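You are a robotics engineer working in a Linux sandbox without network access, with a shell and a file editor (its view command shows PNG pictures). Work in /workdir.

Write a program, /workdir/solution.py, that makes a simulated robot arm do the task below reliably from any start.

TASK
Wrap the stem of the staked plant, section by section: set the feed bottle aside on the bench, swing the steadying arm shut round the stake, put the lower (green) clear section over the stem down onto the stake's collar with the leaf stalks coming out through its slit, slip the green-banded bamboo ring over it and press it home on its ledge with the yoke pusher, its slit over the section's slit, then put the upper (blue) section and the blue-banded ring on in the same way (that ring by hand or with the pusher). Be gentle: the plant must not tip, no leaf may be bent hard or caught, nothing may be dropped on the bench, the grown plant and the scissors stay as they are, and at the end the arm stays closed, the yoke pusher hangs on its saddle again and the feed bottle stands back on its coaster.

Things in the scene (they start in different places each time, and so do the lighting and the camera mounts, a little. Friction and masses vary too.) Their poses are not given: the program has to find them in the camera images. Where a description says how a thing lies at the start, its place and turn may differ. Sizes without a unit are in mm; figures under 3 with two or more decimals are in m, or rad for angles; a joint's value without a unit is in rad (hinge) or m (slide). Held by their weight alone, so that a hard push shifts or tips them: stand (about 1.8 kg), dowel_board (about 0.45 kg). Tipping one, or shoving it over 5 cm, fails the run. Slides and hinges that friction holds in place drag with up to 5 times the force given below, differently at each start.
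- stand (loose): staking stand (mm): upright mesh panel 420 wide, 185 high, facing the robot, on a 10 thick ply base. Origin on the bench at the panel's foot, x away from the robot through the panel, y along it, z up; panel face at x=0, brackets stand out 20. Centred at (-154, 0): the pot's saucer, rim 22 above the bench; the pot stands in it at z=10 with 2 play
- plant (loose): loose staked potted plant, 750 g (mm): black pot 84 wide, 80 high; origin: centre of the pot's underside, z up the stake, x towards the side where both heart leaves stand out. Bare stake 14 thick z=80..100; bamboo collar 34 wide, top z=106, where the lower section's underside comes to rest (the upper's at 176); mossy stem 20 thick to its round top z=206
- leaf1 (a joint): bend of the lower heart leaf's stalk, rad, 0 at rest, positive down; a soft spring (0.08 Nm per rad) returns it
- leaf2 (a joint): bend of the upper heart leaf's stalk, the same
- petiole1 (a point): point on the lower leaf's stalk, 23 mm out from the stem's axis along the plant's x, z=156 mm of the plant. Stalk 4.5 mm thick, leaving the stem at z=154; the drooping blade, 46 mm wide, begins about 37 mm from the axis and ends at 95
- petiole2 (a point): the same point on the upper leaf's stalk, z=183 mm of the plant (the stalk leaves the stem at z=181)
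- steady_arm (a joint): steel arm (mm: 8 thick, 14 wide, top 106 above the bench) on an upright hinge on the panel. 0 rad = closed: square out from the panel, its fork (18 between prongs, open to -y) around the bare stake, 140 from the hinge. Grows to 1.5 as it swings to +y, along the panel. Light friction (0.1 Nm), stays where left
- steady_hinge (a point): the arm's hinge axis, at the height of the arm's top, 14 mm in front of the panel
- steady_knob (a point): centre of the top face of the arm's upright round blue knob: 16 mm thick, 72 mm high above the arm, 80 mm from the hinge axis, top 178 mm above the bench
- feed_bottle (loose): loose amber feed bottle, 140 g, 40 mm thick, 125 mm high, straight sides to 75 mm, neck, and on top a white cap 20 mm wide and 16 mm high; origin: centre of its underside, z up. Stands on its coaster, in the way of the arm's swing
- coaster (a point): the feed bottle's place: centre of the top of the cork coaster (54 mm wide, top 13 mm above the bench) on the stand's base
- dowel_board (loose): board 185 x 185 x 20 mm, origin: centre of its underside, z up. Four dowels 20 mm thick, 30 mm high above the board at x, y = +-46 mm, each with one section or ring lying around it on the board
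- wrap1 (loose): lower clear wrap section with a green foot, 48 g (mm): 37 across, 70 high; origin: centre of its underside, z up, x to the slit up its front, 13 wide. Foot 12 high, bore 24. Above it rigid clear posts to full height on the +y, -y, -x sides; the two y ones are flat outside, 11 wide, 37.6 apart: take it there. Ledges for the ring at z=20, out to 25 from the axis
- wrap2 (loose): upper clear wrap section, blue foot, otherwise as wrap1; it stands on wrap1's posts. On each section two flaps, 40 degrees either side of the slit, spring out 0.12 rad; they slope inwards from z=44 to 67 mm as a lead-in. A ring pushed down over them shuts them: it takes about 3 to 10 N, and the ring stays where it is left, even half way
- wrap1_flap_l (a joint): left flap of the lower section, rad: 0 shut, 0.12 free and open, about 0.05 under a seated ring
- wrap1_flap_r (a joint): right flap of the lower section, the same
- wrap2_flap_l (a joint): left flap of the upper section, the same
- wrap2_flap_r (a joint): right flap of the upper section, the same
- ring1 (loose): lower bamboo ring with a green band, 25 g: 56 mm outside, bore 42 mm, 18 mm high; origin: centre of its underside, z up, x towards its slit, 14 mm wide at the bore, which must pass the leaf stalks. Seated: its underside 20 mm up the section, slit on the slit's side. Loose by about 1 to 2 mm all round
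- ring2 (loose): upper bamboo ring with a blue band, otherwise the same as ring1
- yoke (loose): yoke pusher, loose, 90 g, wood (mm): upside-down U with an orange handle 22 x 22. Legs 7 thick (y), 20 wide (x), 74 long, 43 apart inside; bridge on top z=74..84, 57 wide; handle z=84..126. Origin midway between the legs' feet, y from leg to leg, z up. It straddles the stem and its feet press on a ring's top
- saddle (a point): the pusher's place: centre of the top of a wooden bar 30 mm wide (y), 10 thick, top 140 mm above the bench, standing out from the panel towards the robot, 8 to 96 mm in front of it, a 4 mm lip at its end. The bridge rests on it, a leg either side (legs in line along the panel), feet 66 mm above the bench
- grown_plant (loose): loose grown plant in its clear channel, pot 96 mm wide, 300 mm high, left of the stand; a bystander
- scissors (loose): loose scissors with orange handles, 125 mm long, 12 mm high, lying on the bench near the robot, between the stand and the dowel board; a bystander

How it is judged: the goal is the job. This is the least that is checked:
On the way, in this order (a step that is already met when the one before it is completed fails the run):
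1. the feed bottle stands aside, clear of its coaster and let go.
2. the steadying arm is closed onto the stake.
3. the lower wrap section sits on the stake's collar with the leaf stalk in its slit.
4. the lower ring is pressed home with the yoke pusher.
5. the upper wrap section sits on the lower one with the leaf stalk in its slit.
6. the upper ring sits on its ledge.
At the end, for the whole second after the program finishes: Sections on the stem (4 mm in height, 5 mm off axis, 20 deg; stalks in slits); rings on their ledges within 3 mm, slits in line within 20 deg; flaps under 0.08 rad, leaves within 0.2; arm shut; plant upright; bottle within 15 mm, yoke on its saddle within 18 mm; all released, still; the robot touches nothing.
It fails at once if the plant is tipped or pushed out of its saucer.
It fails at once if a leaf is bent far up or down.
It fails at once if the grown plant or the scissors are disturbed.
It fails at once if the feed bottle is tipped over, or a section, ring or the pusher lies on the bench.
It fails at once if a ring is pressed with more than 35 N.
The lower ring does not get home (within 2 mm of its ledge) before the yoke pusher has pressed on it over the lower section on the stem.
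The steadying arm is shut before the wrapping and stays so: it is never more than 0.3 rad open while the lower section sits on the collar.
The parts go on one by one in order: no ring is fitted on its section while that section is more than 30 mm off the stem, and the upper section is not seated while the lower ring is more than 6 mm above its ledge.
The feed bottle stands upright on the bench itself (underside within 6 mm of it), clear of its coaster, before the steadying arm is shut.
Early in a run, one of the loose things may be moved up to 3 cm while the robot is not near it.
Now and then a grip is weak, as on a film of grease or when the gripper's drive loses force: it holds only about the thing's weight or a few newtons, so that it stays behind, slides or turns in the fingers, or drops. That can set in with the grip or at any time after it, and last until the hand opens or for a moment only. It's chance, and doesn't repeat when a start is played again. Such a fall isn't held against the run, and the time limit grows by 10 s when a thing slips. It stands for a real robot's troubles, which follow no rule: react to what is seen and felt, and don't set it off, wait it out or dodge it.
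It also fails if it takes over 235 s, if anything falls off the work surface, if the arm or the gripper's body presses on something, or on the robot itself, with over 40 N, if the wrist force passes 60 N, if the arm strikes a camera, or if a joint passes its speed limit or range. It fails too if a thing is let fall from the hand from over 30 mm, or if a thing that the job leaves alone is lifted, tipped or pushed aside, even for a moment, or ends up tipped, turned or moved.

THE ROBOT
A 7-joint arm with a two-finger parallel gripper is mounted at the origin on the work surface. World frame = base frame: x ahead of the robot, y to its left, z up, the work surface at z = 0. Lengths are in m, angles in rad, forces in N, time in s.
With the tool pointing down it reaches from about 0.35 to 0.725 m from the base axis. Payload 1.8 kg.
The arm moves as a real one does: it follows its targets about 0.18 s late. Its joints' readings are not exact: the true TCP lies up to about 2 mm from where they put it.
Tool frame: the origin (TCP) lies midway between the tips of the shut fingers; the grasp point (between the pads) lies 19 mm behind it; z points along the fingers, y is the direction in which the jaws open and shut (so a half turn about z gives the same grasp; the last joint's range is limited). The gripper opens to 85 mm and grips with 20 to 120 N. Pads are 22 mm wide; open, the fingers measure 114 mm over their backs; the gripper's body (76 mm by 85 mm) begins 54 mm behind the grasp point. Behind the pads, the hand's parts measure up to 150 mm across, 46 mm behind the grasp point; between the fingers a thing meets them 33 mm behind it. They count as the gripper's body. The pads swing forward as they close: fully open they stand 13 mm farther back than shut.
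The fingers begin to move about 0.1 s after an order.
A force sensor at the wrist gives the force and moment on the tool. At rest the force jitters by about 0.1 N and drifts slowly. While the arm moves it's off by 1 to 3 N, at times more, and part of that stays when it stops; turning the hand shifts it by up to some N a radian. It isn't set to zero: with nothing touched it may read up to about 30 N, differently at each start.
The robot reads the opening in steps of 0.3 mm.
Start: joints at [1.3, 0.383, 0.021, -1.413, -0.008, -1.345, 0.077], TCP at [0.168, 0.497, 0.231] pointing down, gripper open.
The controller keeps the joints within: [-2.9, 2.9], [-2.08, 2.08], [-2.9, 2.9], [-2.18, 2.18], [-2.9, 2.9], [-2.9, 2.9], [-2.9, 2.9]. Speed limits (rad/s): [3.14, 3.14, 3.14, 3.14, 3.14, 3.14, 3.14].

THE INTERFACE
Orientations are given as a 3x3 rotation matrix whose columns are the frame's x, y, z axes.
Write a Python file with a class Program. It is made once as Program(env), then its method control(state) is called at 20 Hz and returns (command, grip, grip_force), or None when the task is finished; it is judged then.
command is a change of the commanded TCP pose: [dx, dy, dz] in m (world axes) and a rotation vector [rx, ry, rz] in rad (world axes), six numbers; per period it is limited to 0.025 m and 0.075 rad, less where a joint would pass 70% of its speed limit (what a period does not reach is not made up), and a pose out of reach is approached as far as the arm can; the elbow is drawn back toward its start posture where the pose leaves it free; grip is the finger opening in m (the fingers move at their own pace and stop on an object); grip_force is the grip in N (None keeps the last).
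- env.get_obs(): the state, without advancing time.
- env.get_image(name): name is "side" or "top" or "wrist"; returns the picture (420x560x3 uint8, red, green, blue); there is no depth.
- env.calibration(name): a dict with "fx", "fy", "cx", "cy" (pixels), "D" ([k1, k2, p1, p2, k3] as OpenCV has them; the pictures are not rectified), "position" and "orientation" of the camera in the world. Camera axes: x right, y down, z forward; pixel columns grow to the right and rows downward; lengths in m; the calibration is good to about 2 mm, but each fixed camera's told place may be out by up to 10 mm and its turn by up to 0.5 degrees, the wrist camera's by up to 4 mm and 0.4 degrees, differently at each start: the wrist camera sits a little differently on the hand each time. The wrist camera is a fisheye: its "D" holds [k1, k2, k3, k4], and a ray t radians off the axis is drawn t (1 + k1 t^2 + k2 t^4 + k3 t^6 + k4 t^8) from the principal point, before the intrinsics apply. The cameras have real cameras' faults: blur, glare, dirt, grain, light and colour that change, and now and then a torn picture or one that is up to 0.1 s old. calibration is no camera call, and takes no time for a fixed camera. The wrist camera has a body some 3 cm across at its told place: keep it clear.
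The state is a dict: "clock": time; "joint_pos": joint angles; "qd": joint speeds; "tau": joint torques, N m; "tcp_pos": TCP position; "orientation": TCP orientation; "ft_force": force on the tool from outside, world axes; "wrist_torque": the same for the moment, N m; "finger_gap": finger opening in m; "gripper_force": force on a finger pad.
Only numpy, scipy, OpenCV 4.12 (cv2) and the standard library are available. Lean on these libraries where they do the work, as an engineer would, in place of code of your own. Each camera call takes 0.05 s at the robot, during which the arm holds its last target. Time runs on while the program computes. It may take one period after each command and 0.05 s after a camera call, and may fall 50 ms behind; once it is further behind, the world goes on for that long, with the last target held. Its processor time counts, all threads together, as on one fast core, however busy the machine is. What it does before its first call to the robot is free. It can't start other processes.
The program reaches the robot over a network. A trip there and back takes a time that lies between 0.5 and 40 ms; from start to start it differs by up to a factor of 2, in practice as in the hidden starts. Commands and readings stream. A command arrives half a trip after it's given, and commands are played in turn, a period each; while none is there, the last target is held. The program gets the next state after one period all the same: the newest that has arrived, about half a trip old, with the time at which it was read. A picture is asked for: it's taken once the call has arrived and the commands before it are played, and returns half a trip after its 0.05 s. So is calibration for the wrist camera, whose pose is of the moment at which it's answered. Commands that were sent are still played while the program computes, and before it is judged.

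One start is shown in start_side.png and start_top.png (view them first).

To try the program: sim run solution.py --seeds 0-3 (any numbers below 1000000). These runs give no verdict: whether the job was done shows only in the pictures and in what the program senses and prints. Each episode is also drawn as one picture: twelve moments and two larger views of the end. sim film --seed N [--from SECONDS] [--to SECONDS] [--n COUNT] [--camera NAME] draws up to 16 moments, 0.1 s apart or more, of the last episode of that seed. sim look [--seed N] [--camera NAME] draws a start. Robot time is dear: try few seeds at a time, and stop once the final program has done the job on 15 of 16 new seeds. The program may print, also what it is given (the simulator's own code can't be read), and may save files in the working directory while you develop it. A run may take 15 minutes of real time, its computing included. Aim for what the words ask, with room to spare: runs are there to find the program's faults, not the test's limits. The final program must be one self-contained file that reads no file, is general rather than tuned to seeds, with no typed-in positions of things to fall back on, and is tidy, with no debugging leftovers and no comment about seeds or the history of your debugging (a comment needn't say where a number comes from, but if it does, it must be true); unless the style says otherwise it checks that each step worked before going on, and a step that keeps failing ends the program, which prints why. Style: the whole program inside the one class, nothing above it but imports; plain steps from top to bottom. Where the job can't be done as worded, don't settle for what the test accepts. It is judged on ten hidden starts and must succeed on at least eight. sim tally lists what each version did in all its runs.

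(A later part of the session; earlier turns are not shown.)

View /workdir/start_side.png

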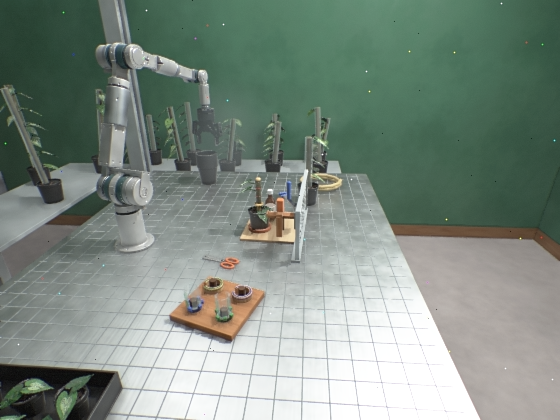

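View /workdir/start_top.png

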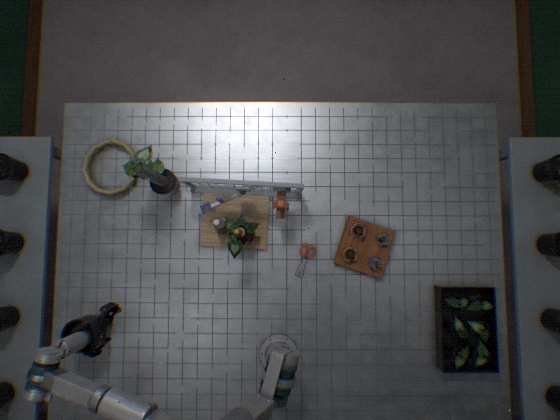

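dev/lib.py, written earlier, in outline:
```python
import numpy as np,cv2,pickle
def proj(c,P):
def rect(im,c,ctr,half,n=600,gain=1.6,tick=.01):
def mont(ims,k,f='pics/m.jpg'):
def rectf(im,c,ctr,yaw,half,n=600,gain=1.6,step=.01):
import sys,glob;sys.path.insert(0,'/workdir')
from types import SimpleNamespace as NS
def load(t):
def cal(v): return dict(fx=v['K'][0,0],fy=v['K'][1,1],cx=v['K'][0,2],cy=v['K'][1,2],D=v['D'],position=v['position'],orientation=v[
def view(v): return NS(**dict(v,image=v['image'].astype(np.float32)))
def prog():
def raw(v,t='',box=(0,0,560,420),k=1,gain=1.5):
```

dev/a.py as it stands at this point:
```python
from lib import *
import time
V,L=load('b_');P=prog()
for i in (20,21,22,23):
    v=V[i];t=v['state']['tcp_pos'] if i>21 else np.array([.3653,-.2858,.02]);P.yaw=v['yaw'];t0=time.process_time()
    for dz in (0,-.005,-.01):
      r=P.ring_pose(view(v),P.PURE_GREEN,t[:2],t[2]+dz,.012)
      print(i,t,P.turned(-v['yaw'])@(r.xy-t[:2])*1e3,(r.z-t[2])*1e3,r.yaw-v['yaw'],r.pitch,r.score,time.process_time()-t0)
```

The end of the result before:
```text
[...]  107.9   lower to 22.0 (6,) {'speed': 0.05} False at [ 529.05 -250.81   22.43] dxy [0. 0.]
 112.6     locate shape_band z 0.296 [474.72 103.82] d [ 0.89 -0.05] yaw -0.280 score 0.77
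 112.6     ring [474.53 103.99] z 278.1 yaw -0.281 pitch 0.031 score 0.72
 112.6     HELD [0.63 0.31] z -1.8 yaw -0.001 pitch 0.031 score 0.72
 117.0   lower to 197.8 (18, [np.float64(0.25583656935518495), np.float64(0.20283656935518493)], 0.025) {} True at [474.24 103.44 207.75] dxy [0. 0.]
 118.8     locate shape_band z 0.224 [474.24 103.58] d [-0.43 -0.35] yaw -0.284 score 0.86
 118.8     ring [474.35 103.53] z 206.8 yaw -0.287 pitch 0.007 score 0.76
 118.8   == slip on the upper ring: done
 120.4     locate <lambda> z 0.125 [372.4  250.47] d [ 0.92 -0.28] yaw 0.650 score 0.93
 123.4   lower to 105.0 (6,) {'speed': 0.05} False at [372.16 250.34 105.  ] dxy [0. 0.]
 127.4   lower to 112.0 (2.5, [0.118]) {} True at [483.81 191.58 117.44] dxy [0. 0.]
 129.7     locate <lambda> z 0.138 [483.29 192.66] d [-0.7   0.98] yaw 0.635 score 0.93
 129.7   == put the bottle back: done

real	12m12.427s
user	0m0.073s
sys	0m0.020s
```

View /workdir/pics/film_8_2.png

```bash
cd /workdir; cat >> dev/lib.py <<'E'
def weak(L):
    shut=np.convolve(L[:,16]==0,np.ones(9))[:len(L)]>=9; w=shut&(L[:,15]<20); e=np.flatnonzero(np.diff(np.r_[0,w,0]))
    return [(round(float(L[a,0]),1),round(float(L[b-1,0]),1)) for a,b in zip(e[::2],e[1::2])]
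E
cat > dev/a.py <<'E'
from lib import *
for t in('c_426','c_441','c_455'): print(weak(load(t)[1]))
V,L=load('c_426');tr(L,41,42.5,3);tr(L,76.8,78.5,3);tr(L,80.2,83.3,3);tr(L,68.4,70.9,3);tr(L,85.8,87.2,3)
V,L=load('c_441');tr(L,92.2,93.8,3);tr(L,117,120.5,3);tr(L,27.5,29.6,3)
E
python3 dev/a.py
```

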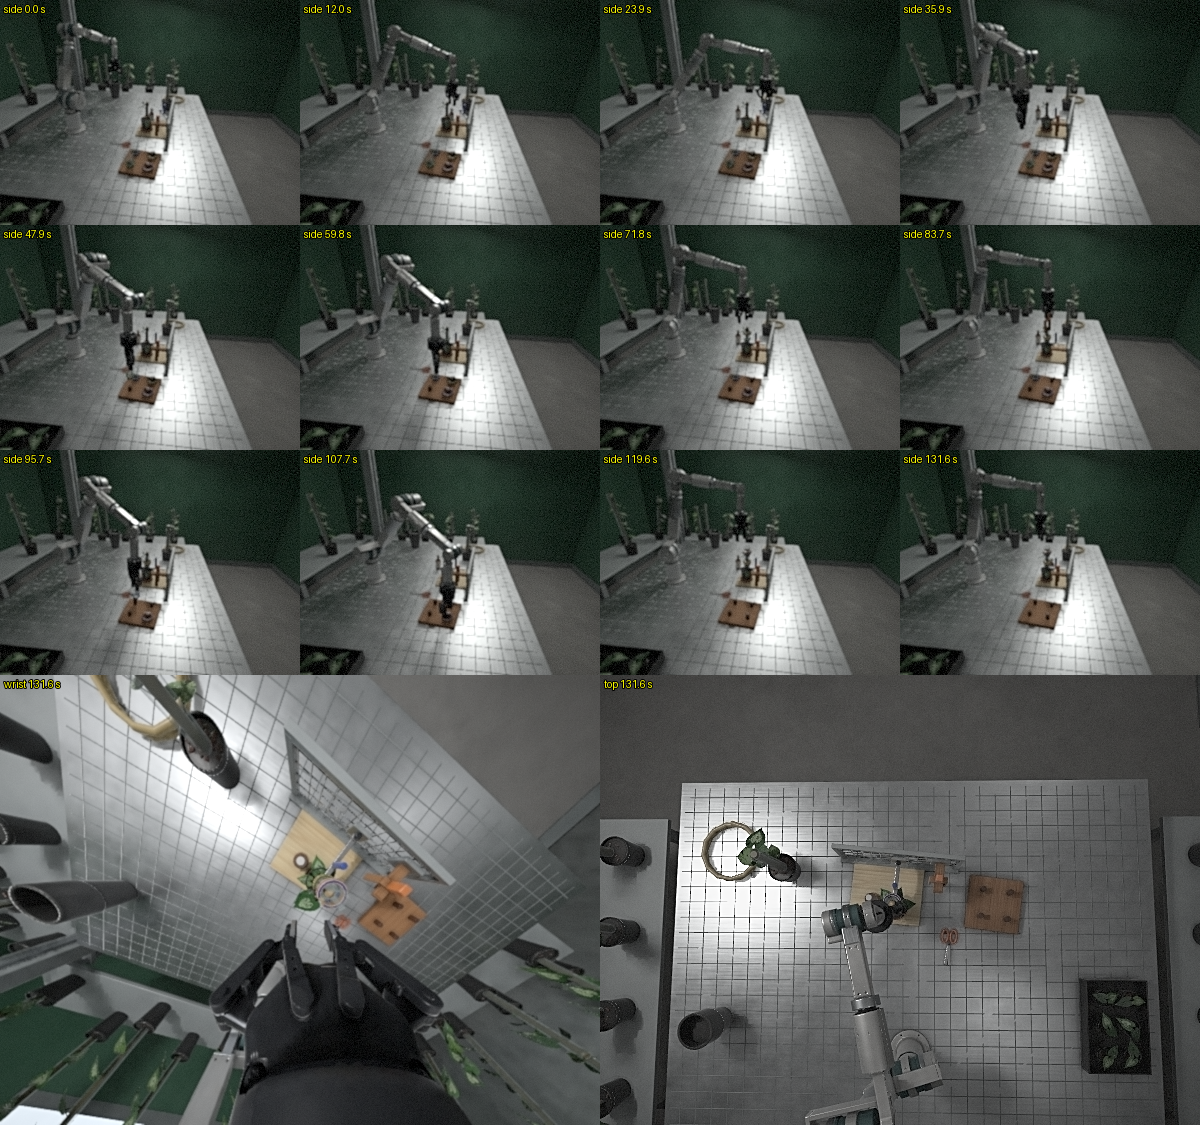

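```text
[(42.0, 42.4), (78.8, 78.9)]
[(92.7, 93.6), (111.8, 118.0)]
[(60.8, 69.0)]
41.02 p 451.1 -333.0 73.4 ez -0.4 F 0.0 0.0 0.0 T 0.000 0.000 0.000 gap 50.9 gf 0
41.17 p 450.9 -333.6 73.5 ez -0.5 F 0.1 -0.7 5.8 T 0.193 0.014 -0.018 gap 36.5 gf 43
41.32 p 450.8 -333.3 73.6 ez 2.2 F 0.0 -0.1 3.4 T 0.053 0.006 -0.014 gap 36.5 gf 43
41.47 p 450.8 -333.4 73.6 ez 10.5 F -0.0 -0.3 3.0 T 0.003 -0.017 -0.012 gap 36.5 gf 43
41.62 p 449.4 -331.6 74.9 ez 20.0 F 0.6 -0.4 -1.8 T -0.092 -0.142 -0.007 gap 36.5 gf 42
41.77 p 449.9 -332.5 86.0 ez 19.1 F -0.8 -0.1 -1.1 T 0.008 -0.011 -0.011 gap 36.5 gf 42
41.92 p 450.9 -333.1 98.2 ez 13.8 F -0.1 0.2 -0.3 T -0.014 -0.007 -0.005 gap 36.5 gf 42
42.07 p 451.7 -332.9 107.5 ez 5.5 F -0.5 0.2 -0.1 T 0.007 -0.005 -0.002 gap 37.5 gf 3
42.22 p 451.9 -333.0 111.7 ez 0.0 F -0.1 -0.4 0.2 T 0.005 -0.008 -0.018 gap 23.4 gf 0
42.37 p 451.9 -333.0 112.3 ez -0.6 F -0.2 -0.5 0.1 T 0.001 -0.003 -0.014 gap 0.7 gf 0

76.84 p 569.9 -89.9 152.9 ez 0.1 F 0.0 0.0 0.0 T 0.000 0.000 0.000 gap 39.9 gf 0
76.99 p 569.9 -90.2 152.7 ez 0.3 F 0.1 -0.2 -0.1 T 0.006 -0.003 -0.003 gap 27.9 gf 0
77.14 p 569.6 -90.2 152.9 ez 0.1 F 0.1 -0.1 2.3 T 0.026 0.061 -0.008 gap 21.3 gf 70
77.29 p 569.6 -90.2 152.9 ez 6.3 F -0.0 -0.1 2.0 T 0.014 0.028 0.006 gap 21.3 gf 70
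77.44 p 568.8 -90.1 152.9 ez 17.0 F 0.8 -0.5 -0.1 T -0.048 -0.072 -0.003 gap 21.3 gf 70
77.59 p 566.7 -89.7 159.9 ez 19.7 F 0.5 -0.7 -1.5 T -0.017 0.023 0.017 gap 21.3 gf 70
77.74 p 569.7 -90.3 172.2 ez 10.8 F 0.5 -0.1 -0.5 T -0.008 -0.002 -0.002 gap 21.3 gf 70
77.89 p 570.2 -90.5 179.8 ez 3.2 F 0.1 -0.1 -0.9 T -0.006 0.010 0.002 gap 21.3 gf 70
78.04 p 570.0 -90.3 182.1 ez 19.7 F 0.4 -0.3 -1.8 T 0.004 -0.001 0.009 gap 21.3 gf 70
78.19 p 569.8 -90.0 192.1 ez 46.1 F 0.7 -0.4 -1.9 T 0.006 0.012 0.008 gap 21.3 gf 70
78.34 p 570.3 -90.2 219.4 ez 63.2 F 0.3 0.4 -1.9 T 0.008 0.020 0.004 gap 21.3 gf 70
78.49 p 570.9 -90.2 258.7 ez 66.6 F 0.9 0.2 -1.6 T -0.004 0.005 0.003 gap 21.3 gf 70

80.24 p 491.0 51.2 284.4 ez -1.4 F 0.0 0.0 0.0 T 0.000 0.000 0.000 gap 21.0 gf 73
80.39 p 490.7 51.4 282.9 ez 0.1 F 0.6 -0.1 -0.0 T 0.003 0.006 0.010 gap 21.0 gf 73
80.54 p 490.6 51.5 282.1 ez 0.9 F 0.8 0.0 0.1 T 0.010 -0.011 -0.003 gap 21.0 gf 73
80.69 p 490.6 51.5 281.9 ez -1.9 F 0.6 0.0 0.1 T -0.000 -0.004 -0.003 gap 21.0 gf 73
80.84 p 490.7 51.5 280.4 ez -3.4 F 0.4 0.2 0.4 T -0.011 0.011 0.002 gap 21.0 gf 73
80.99 p 490.7 51.5 277.6 ez -3.6 F 0.1 -0.2 0.0 T -0.004 -0.015 -0.007 gap 21.0 gf 73
81.14 p 490.7 51.4 274.7 ez -3.7 F 0.3 -0.5 0.4 T 0.008 -0.003 -0.009 gap 21.0 gf 73
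81.29 p 490.8 51.5 272.3 ez -4.3 F -0.3 0.3 2.7 T 0.057 0.138 0.012 gap 21.0 gf 73
81.44 p 491.1 51.3 269.7 ez -4.7 F -0.1 0.5 6.6 T 0.123 0.253 -0.010 gap 21.0 gf 74
81.59 p 491.4 51.1 265.4 ez -3.4 F 0.8 0.7 1.2 T 0.048 -0.026 0.010 gap 21.0 gf 73
81.74 p 491.3 51.1 262.6 ez -3.6 F 0.4 0.3 2.7 T 0.022 -0.012 -0.006 gap 21.0 gf 73
81.89 p 491.3 51.2 259.8 ez -3.8 F 0.6 0.1 3.0 T 0.002 -0.126 -0.000 gap 21.0 gf 73
82.04 p 491.0 51.3 257.1 ez -4.1 F 1.0 0.0 3.1 T -0.007 -0.262 0.003 gap 21.0 gf 74
82.19 p 490.4 51.3 253.9 ez -3.9 F 0.9 -0.1 3.2 T -0.025 -0.276 -0.005 gap 21.0 gf 74
82.34 p 490.2 51.2 250.8 ez -3.8 F 1.0 -0.1 3.3 T 0.003 -0.303 -0.010 gap 21.0 gf 74
82.49 p 490.2 51.2 247.8 ez -3.8 F 0.6 -0.1 3.4 T -0.012 -0.276 0.009 gap 21.0 gf 74
82.64 p 490.4 51.3 246.1 ez -5.1 F 0.4 -0.0 11.0 T 0.071 0.038 -0.012 gap 21.0 gf 75
82.79 p 490.4 51.7 245.9 ez 0.0 F -0.7 0.4 19.6 T 0.036 0.345 -0.085 gap 21.0 gf 76
82.94 p 490.4 51.6 245.9 ez 3.7 F -1.4 0.5 21.9 T 0.138 0.443 -0.081 gap 21.0 gf 77
83.09 p 490.3 51.6 246.2 ez 10.3 F 1.0 -0.5 7.4 T -0.140 -0.137 -0.039 gap 21.0 gf 74
83.24 p 486.3 51.8 248.1 ez 16.6 F -0.0 0.0 -1.0 T -0.030 0.013 -0.007 gap 21.0 gf 73

68.44 p 490.7 52.1 204.6 ez -4.3 F 0.0 0.0 0.0 T 0.000 0.000 0.000 gap 54.7 gf 42
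68.59 p 490.7 51.8 200.9 ez -4.4 F -0.0 0.2 0.4 T -0.006 0.012 0.006 gap 54.7 gf 42
68.74 p 490.7 51.9 197.1 ez -4.3 F -0.2 0.2 0.3 T -0.006 0.021 0.008 gap 54.7 gf 42
68.89 p 490.7 52.0 193.4 ez -3.6 F 0.3 -0.2 0.4 T 0.014 0.009 0.014 gap 54.7 gf 42
69.04 p 490.6 52.0 189.9 ez -1.6 F 0.3 -0.2 0.1 T 0.016 0.009 -0.002 gap 54.7 gf 42
69.19 p 490.7 52.0 187.8 ez -1.0 F 0.1 0.1 0.0 T 0.006 0.002 0.005 gap 54.7 gf 42
69.34 p 490.7 52.0 186.2 ez -0.9 F -0.2 -0.0 0.5 T 0.006 -0.000 -0.005 gap 54.7 gf 42
69.49 p 490.7 52.1 184.6 ez -0.9 F -0.4 -0.0 0.5 T 0.004 0.011 0.003 gap 54.7 gf 42
69.64 p 490.7 52.1 183.1 ez -1.6 F -0.5 -0.0 0.4 T -0.004 0.006 -0.003 gap 54.7 gf 42
69.79 p 490.7 52.1 181.3 ez -3.6 F -0.3 -0.2 0.8 T -0.012 0.028 0.004 gap 54.7 gf 42
69.94 p 490.6 52.1 178.2 ez -4.2 F -0.7 -0.1 0.3 T 0.002 0.029 -0.005 gap 54.7 gf 42
70.09 p 490.6 52.2 174.6 ez -4.3 F -0.5 0.2 0.4 T 0.015 0.063 0.002 gap 54.7 gf 42
70.24 p 490.8 52.2 171.1 ez -2.9 F -0.6 0.4 1.8 T 0.037 0.093 0.006 gap 54.7 gf 42
70.39 p 491.0 52.0 168.2 ez -0.0 F 0.0 0.5 2.4 T 0.028 0.039 0.002 gap 54.7 gf 42
70.54 p 491.1 51.9 167.3 ez 0.2 F 0.0 0.4 2.7 T 0.032 -0.003 0.008 gap 54.7 gf 42
70.69 p 491.1 51.8 166.7 ez 0.8 F 0.0 0.0 2.9 T 0.020 -0.001 0.015 gap 54.7 gf 42
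70.84 p 491.1 52.0 165.9 ez 1.6 F 0.4 -0.2 1.0 T -0.012 0.006 -0.005 gap 59.2 gf 0

85.84 p 571.9 -89.9 164.7 ez -3.7 F 0.0 0.0 0.0 T 0.000 0.000 0.000 gap 21.0 gf 73
85.99 p 570.8 -90.4 161.9 ez -0.9 F 0.5 -0.2 0.0 T -0.004 0.003 0.018 gap 21.0 gf 73
86.14 p 570.0 -90.5 160.4 ez 0.6 F 0.2 0.2 0.3 T -0.004 0.000 0.004 gap 21.0 gf 73
86.29 p 569.6 -90.4 159.8 ez 1.2 F 0.5 0.3 0.1 T 0.003 0.002 0.019 gap 21.0 gf 73
86.44 p 569.6 -90.2 159.7 ez -2.7 F 0.4 0.2 0.5 T 0.008 0.002 0.015 gap 21.0 gf 73
86.59 p 569.8 -90.3 158.3 ez 0.0 F -0.2 0.5 5.3 T 0.076 0.202 0.002 gap 21.0 gf 74
86.74 p 569.9 -90.3 158.3 ez 0.0 F -0.9 0.7 6.5 T 0.059 0.327 0.010 gap 21.0 gf 74
86.89 p 569.9 -90.3 158.3 ez 0.0 F -0.7 0.8 6.6 T 0.083 0.324 0.004 gap 21.0 gf 74
87.04 p 570.0 -90.1 157.0 ez 1.3 F 0.2 0.2 1.5 T -0.027 0.016 0.015 gap 40.6 gf 0
87.19 p 570.0 -90.2 157.0 ez 18.5 F 0.2 0.1 1.1 T -0.015 0.014 0.010 gap 42.0 gf 0

92.21 p 458.5 -334.0 73.2 ez -0.2 F 0.0 0.0 0.0 T 0.000 0.000 0.000 gap 55.7 gf 0
92.36 p 458.7 -334.1 73.0 ez 0.0 F 0.0 -0.3 1.4 T 0.025 -0.001 -0.004 gap 37.5 gf 3
92.51 p 458.4 -334.3 73.2 ez 0.8 F -0.5 -0.3 3.0 T 0.018 0.016 0.005 gap 36.5 gf 42
92.66 p 458.5 -334.3 72.8 ez 8.0 F -0.8 -0.6 0.9 T -0.040 0.049 0.001 gap 37.5 gf 10
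92.81 p 457.2 -333.3 73.0 ez 18.2 F -1.1 0.1 -1.1 T -0.072 -0.007 0.004 gap 37.5 gf 4
92.96 p 456.4 -334.0 81.6 ez 20.4 F -0.7 -0.4 -0.0 T -0.045 0.030 0.007 gap 37.5 gf 2
93.11 p 458.6 -333.7 93.9 ez 16.4 F -0.1 -0.1 0.2 T -0.003 -0.008 -0.005 gap 27.2 gf 0
93.26 p 459.6 -333.5 104.4 ez 8.6 F -0.1 0.2 -0.0 T 0.013 0.004 0.002 gap 3.1 gf 0
93.41 p 459.7 -333.8 110.6 ez 2.4 F -0.5 0.1 -0.1 T 0.005 0.007 -0.001 gap 0.0 gf 0
93.56 p 459.3 -334.1 112.1 ez -0.7 F -0.5 -0.0 0.0 T -0.001 0.002 -0.007 gap 0.0 gf 0
93.71 p 459.4 -334.1 112.1 ez -0.6 F -0.4 -0.2 -0.3 T -0.007 0.008 0.001 gap 0.0 gf 0

117.02 p 515.2 63.8 258.0 ez -2.0 F 0.0 0.0 0.0 T 0.000 0.000 0.000 gap 56.1 gf 8
117.17 p 515.2 63.8 256.0 ez -1.5 F 0.3 0.2 -0.2 T -0.007 -0.018 -0.008 gap 56.1 gf 8
117.32 p 515.2 63.8 254.5 ez -1.5 F 0.1 -0.1 -0.1 T -0.024 0.001 -0.009 gap 56.1 gf 8
117.47 p 515.2 63.8 253.0 ez -1.5 F -0.0 0.0 -0.3 T -0.003 -0.004 -0.009 gap 56.1 gf 8
117.62 p 515.2 63.8 251.4 ez -3.6 F 0.2 0.2 0.1 T -0.011 -0.009 -0.011 gap 56.1 gf 8
117.77 p 514.8 63.8 248.7 ez -4.7 F -0.0 -0.4 0.1 T -0.022 0.013 0.001 gap 56.1 gf 8
117.92 p 515.0 63.7 245.2 ez -5.0 F 0.1 0.1 -0.1 T -0.016 0.009 -0.012 gap 56.1 gf 8
118.07 p 515.3 63.6 241.7 ez -5.2 F 0.1 -0.4 1.1 T -0.031 0.025 -0.029 gap 54.7 gf 42
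118.22 p 515.6 63.6 238.2 ez -5.5 F 0.2 -0.2 1.6 T -0.027 0.001 -0.009 gap 54.7 gf 42
118.37 p 515.9 63.3 234.6 ez -5.6 F -0.1 -0.3 3.5 T -0.017 -0.040 -0.011 gap 54.7 gf 43
118.52 p 515.5 63.5 230.7 ez -5.4 F -0.2 0.1 2.8 T -0.028 -0.023 -0.008 gap 54.7 gf 42
118.67 p 515.4 63.6 226.9 ez -5.4 F -0.5 -0.2 2.8 T -0.068 -0.060 -0.020 gap 54.7 gf 43
118.82 p 516.0 63.3 222.9 ez -5.2 F 0.2 0.0 3.3 T -0.015 -0.033 -0.011 gap 54.7 gf 43
118.97 p 515.8 63.2 219.7 ez -5.7 F 1.0 0.0 5.4 T 0.012 -0.150 -0.017 gap 54.7 gf 43
119.12 p 516.0 63.0 216.6 ez -6.4 F 0.8 -0.3 6.4 T -0.062 -0.210 0.000 gap 54.7 gf 43
119.27 p 516.1 62.1 212.8 ez -6.3 F 1.4 -0.6 4.2 T -0.104 -0.351 -0.010 gap 54.7 gf 43
119.42 p 515.6 62.2 209.2 ez -4.2 F 1.2 -0.1 8.1 T -0.053 -0.327 -0.011 gap 54.7 gf 43
119.57 p 516.5 61.7 208.5 ez -5.0 F 0.5 0.3 12.6 T -0.021 -0.247 -0.021 gap 54.7 gf 43
119.72 p 516.9 61.9 208.2 ez -6.2 F -0.2 -0.2 15.5 T -0.143 -0.096 -0.053 gap 54.7 gf 44
119.87 p 516.9 61.9 208.0 ez 0.0 F -0.2 0.3 19.2 T -0.126 -0.087 -0.051 gap 54.7 gf 44
120.02 p 516.0 62.2 208.1 ez -0.1 F 0.4 -0.7 14.9 T -0.207 -0.250 -0.030 gap 54.7 gf 44
120.17 p 515.7 62.1 208.4 ez -0.4 F 1.0 0.0 11.8 T 0.016 -0.384 -0.009 gap 54.7 gf 43
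120.32 p 512.2 68.5 205.3 ez 2.7 F 0.0 -1.2 -0.3 T -0.122 -0.041 -0.002 gap 67.8 gf 0
120.47 p 511.9 67.6 205.1 ez 18.0 F 0.5 -0.6 -0.1 T -0.038 -0.032 0.006 gap 68.1 gf 0

27.52 p 578.4 72.3 157.0 ez -2.3 F 0.0 0.0 0.0 T 0.000 0.000 0.000 gap 12.7 gf 89
27.68 p 577.1 66.9 157.1 ez -2.3 F -0.9 -0.1 0.1 T 0.023 0.049 -0.004 gap 12.7 gf 89
27.82 p 576.4 63.4 157.0 ez -2.2 F -0.9 -0.2 0.3 T 0.049 0.075 -0.021 gap 12.7 gf 89
27.98 p 576.3 62.3 157.1 ez -2.2 F -1.2 -0.1 -0.1 T -0.014 0.125 -0.037 gap 12.7 gf 89
28.12 p 576.2 61.7 157.1 ez -2.1 F -0.6 0.3 -0.0 T 0.058 0.017 0.007 gap 12.7 gf 89
28.27 p 576.1 61.2 157.0 ez -2.1 F 0.1 0.6 -0.3 T 0.105 -0.085 0.040 gap 12.7 gf 89
28.43 p 576.0 60.7 157.1 ez -2.1 F 1.0 1.2 -0.7 T 0.162 -0.217 0.098 gap 12.7 gf 89
28.57 p 575.9 60.2 157.0 ez -2.1 F 1.8 1.7 -1.1 T 0.236 -0.393 0.162 gap 12.7 gf 89
28.73 p 575.9 59.7 157.1 ez -0.0 F 2.8 2.2 -1.5 T 0.299 -0.559 0.221 gap 12.7 gf 89
28.88 p 575.9 59.6 157.2 ez -0.2 F 3.2 -0.9 -8.1 T -0.026 -0.675 0.195 gap 12.7 gf 88
29.02 p 575.6 59.5 157.0 ez 0.1 F 4.5 -0.8 -10.6 T -0.156 -0.440 0.246 gap 16.2 gf 0
29.18 p 574.0 58.3 156.8 ez 3.3 F -1.0 -2.5 -10.0 T -0.273 -0.003 0.248 gap 32.0 gf 0
29.32 p 575.1 58.9 158.2 ez 22.2 F -1.1 -2.8 -10.9 T -0.262 -0.026 0.261 gap 32.0 gf 0
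29.48 p 575.6 60.0 167.3 ez 41.2 F -0.9 -2.2 -11.1 T -0.246 -0.001 0.261 gap 32.0 gf 0
```

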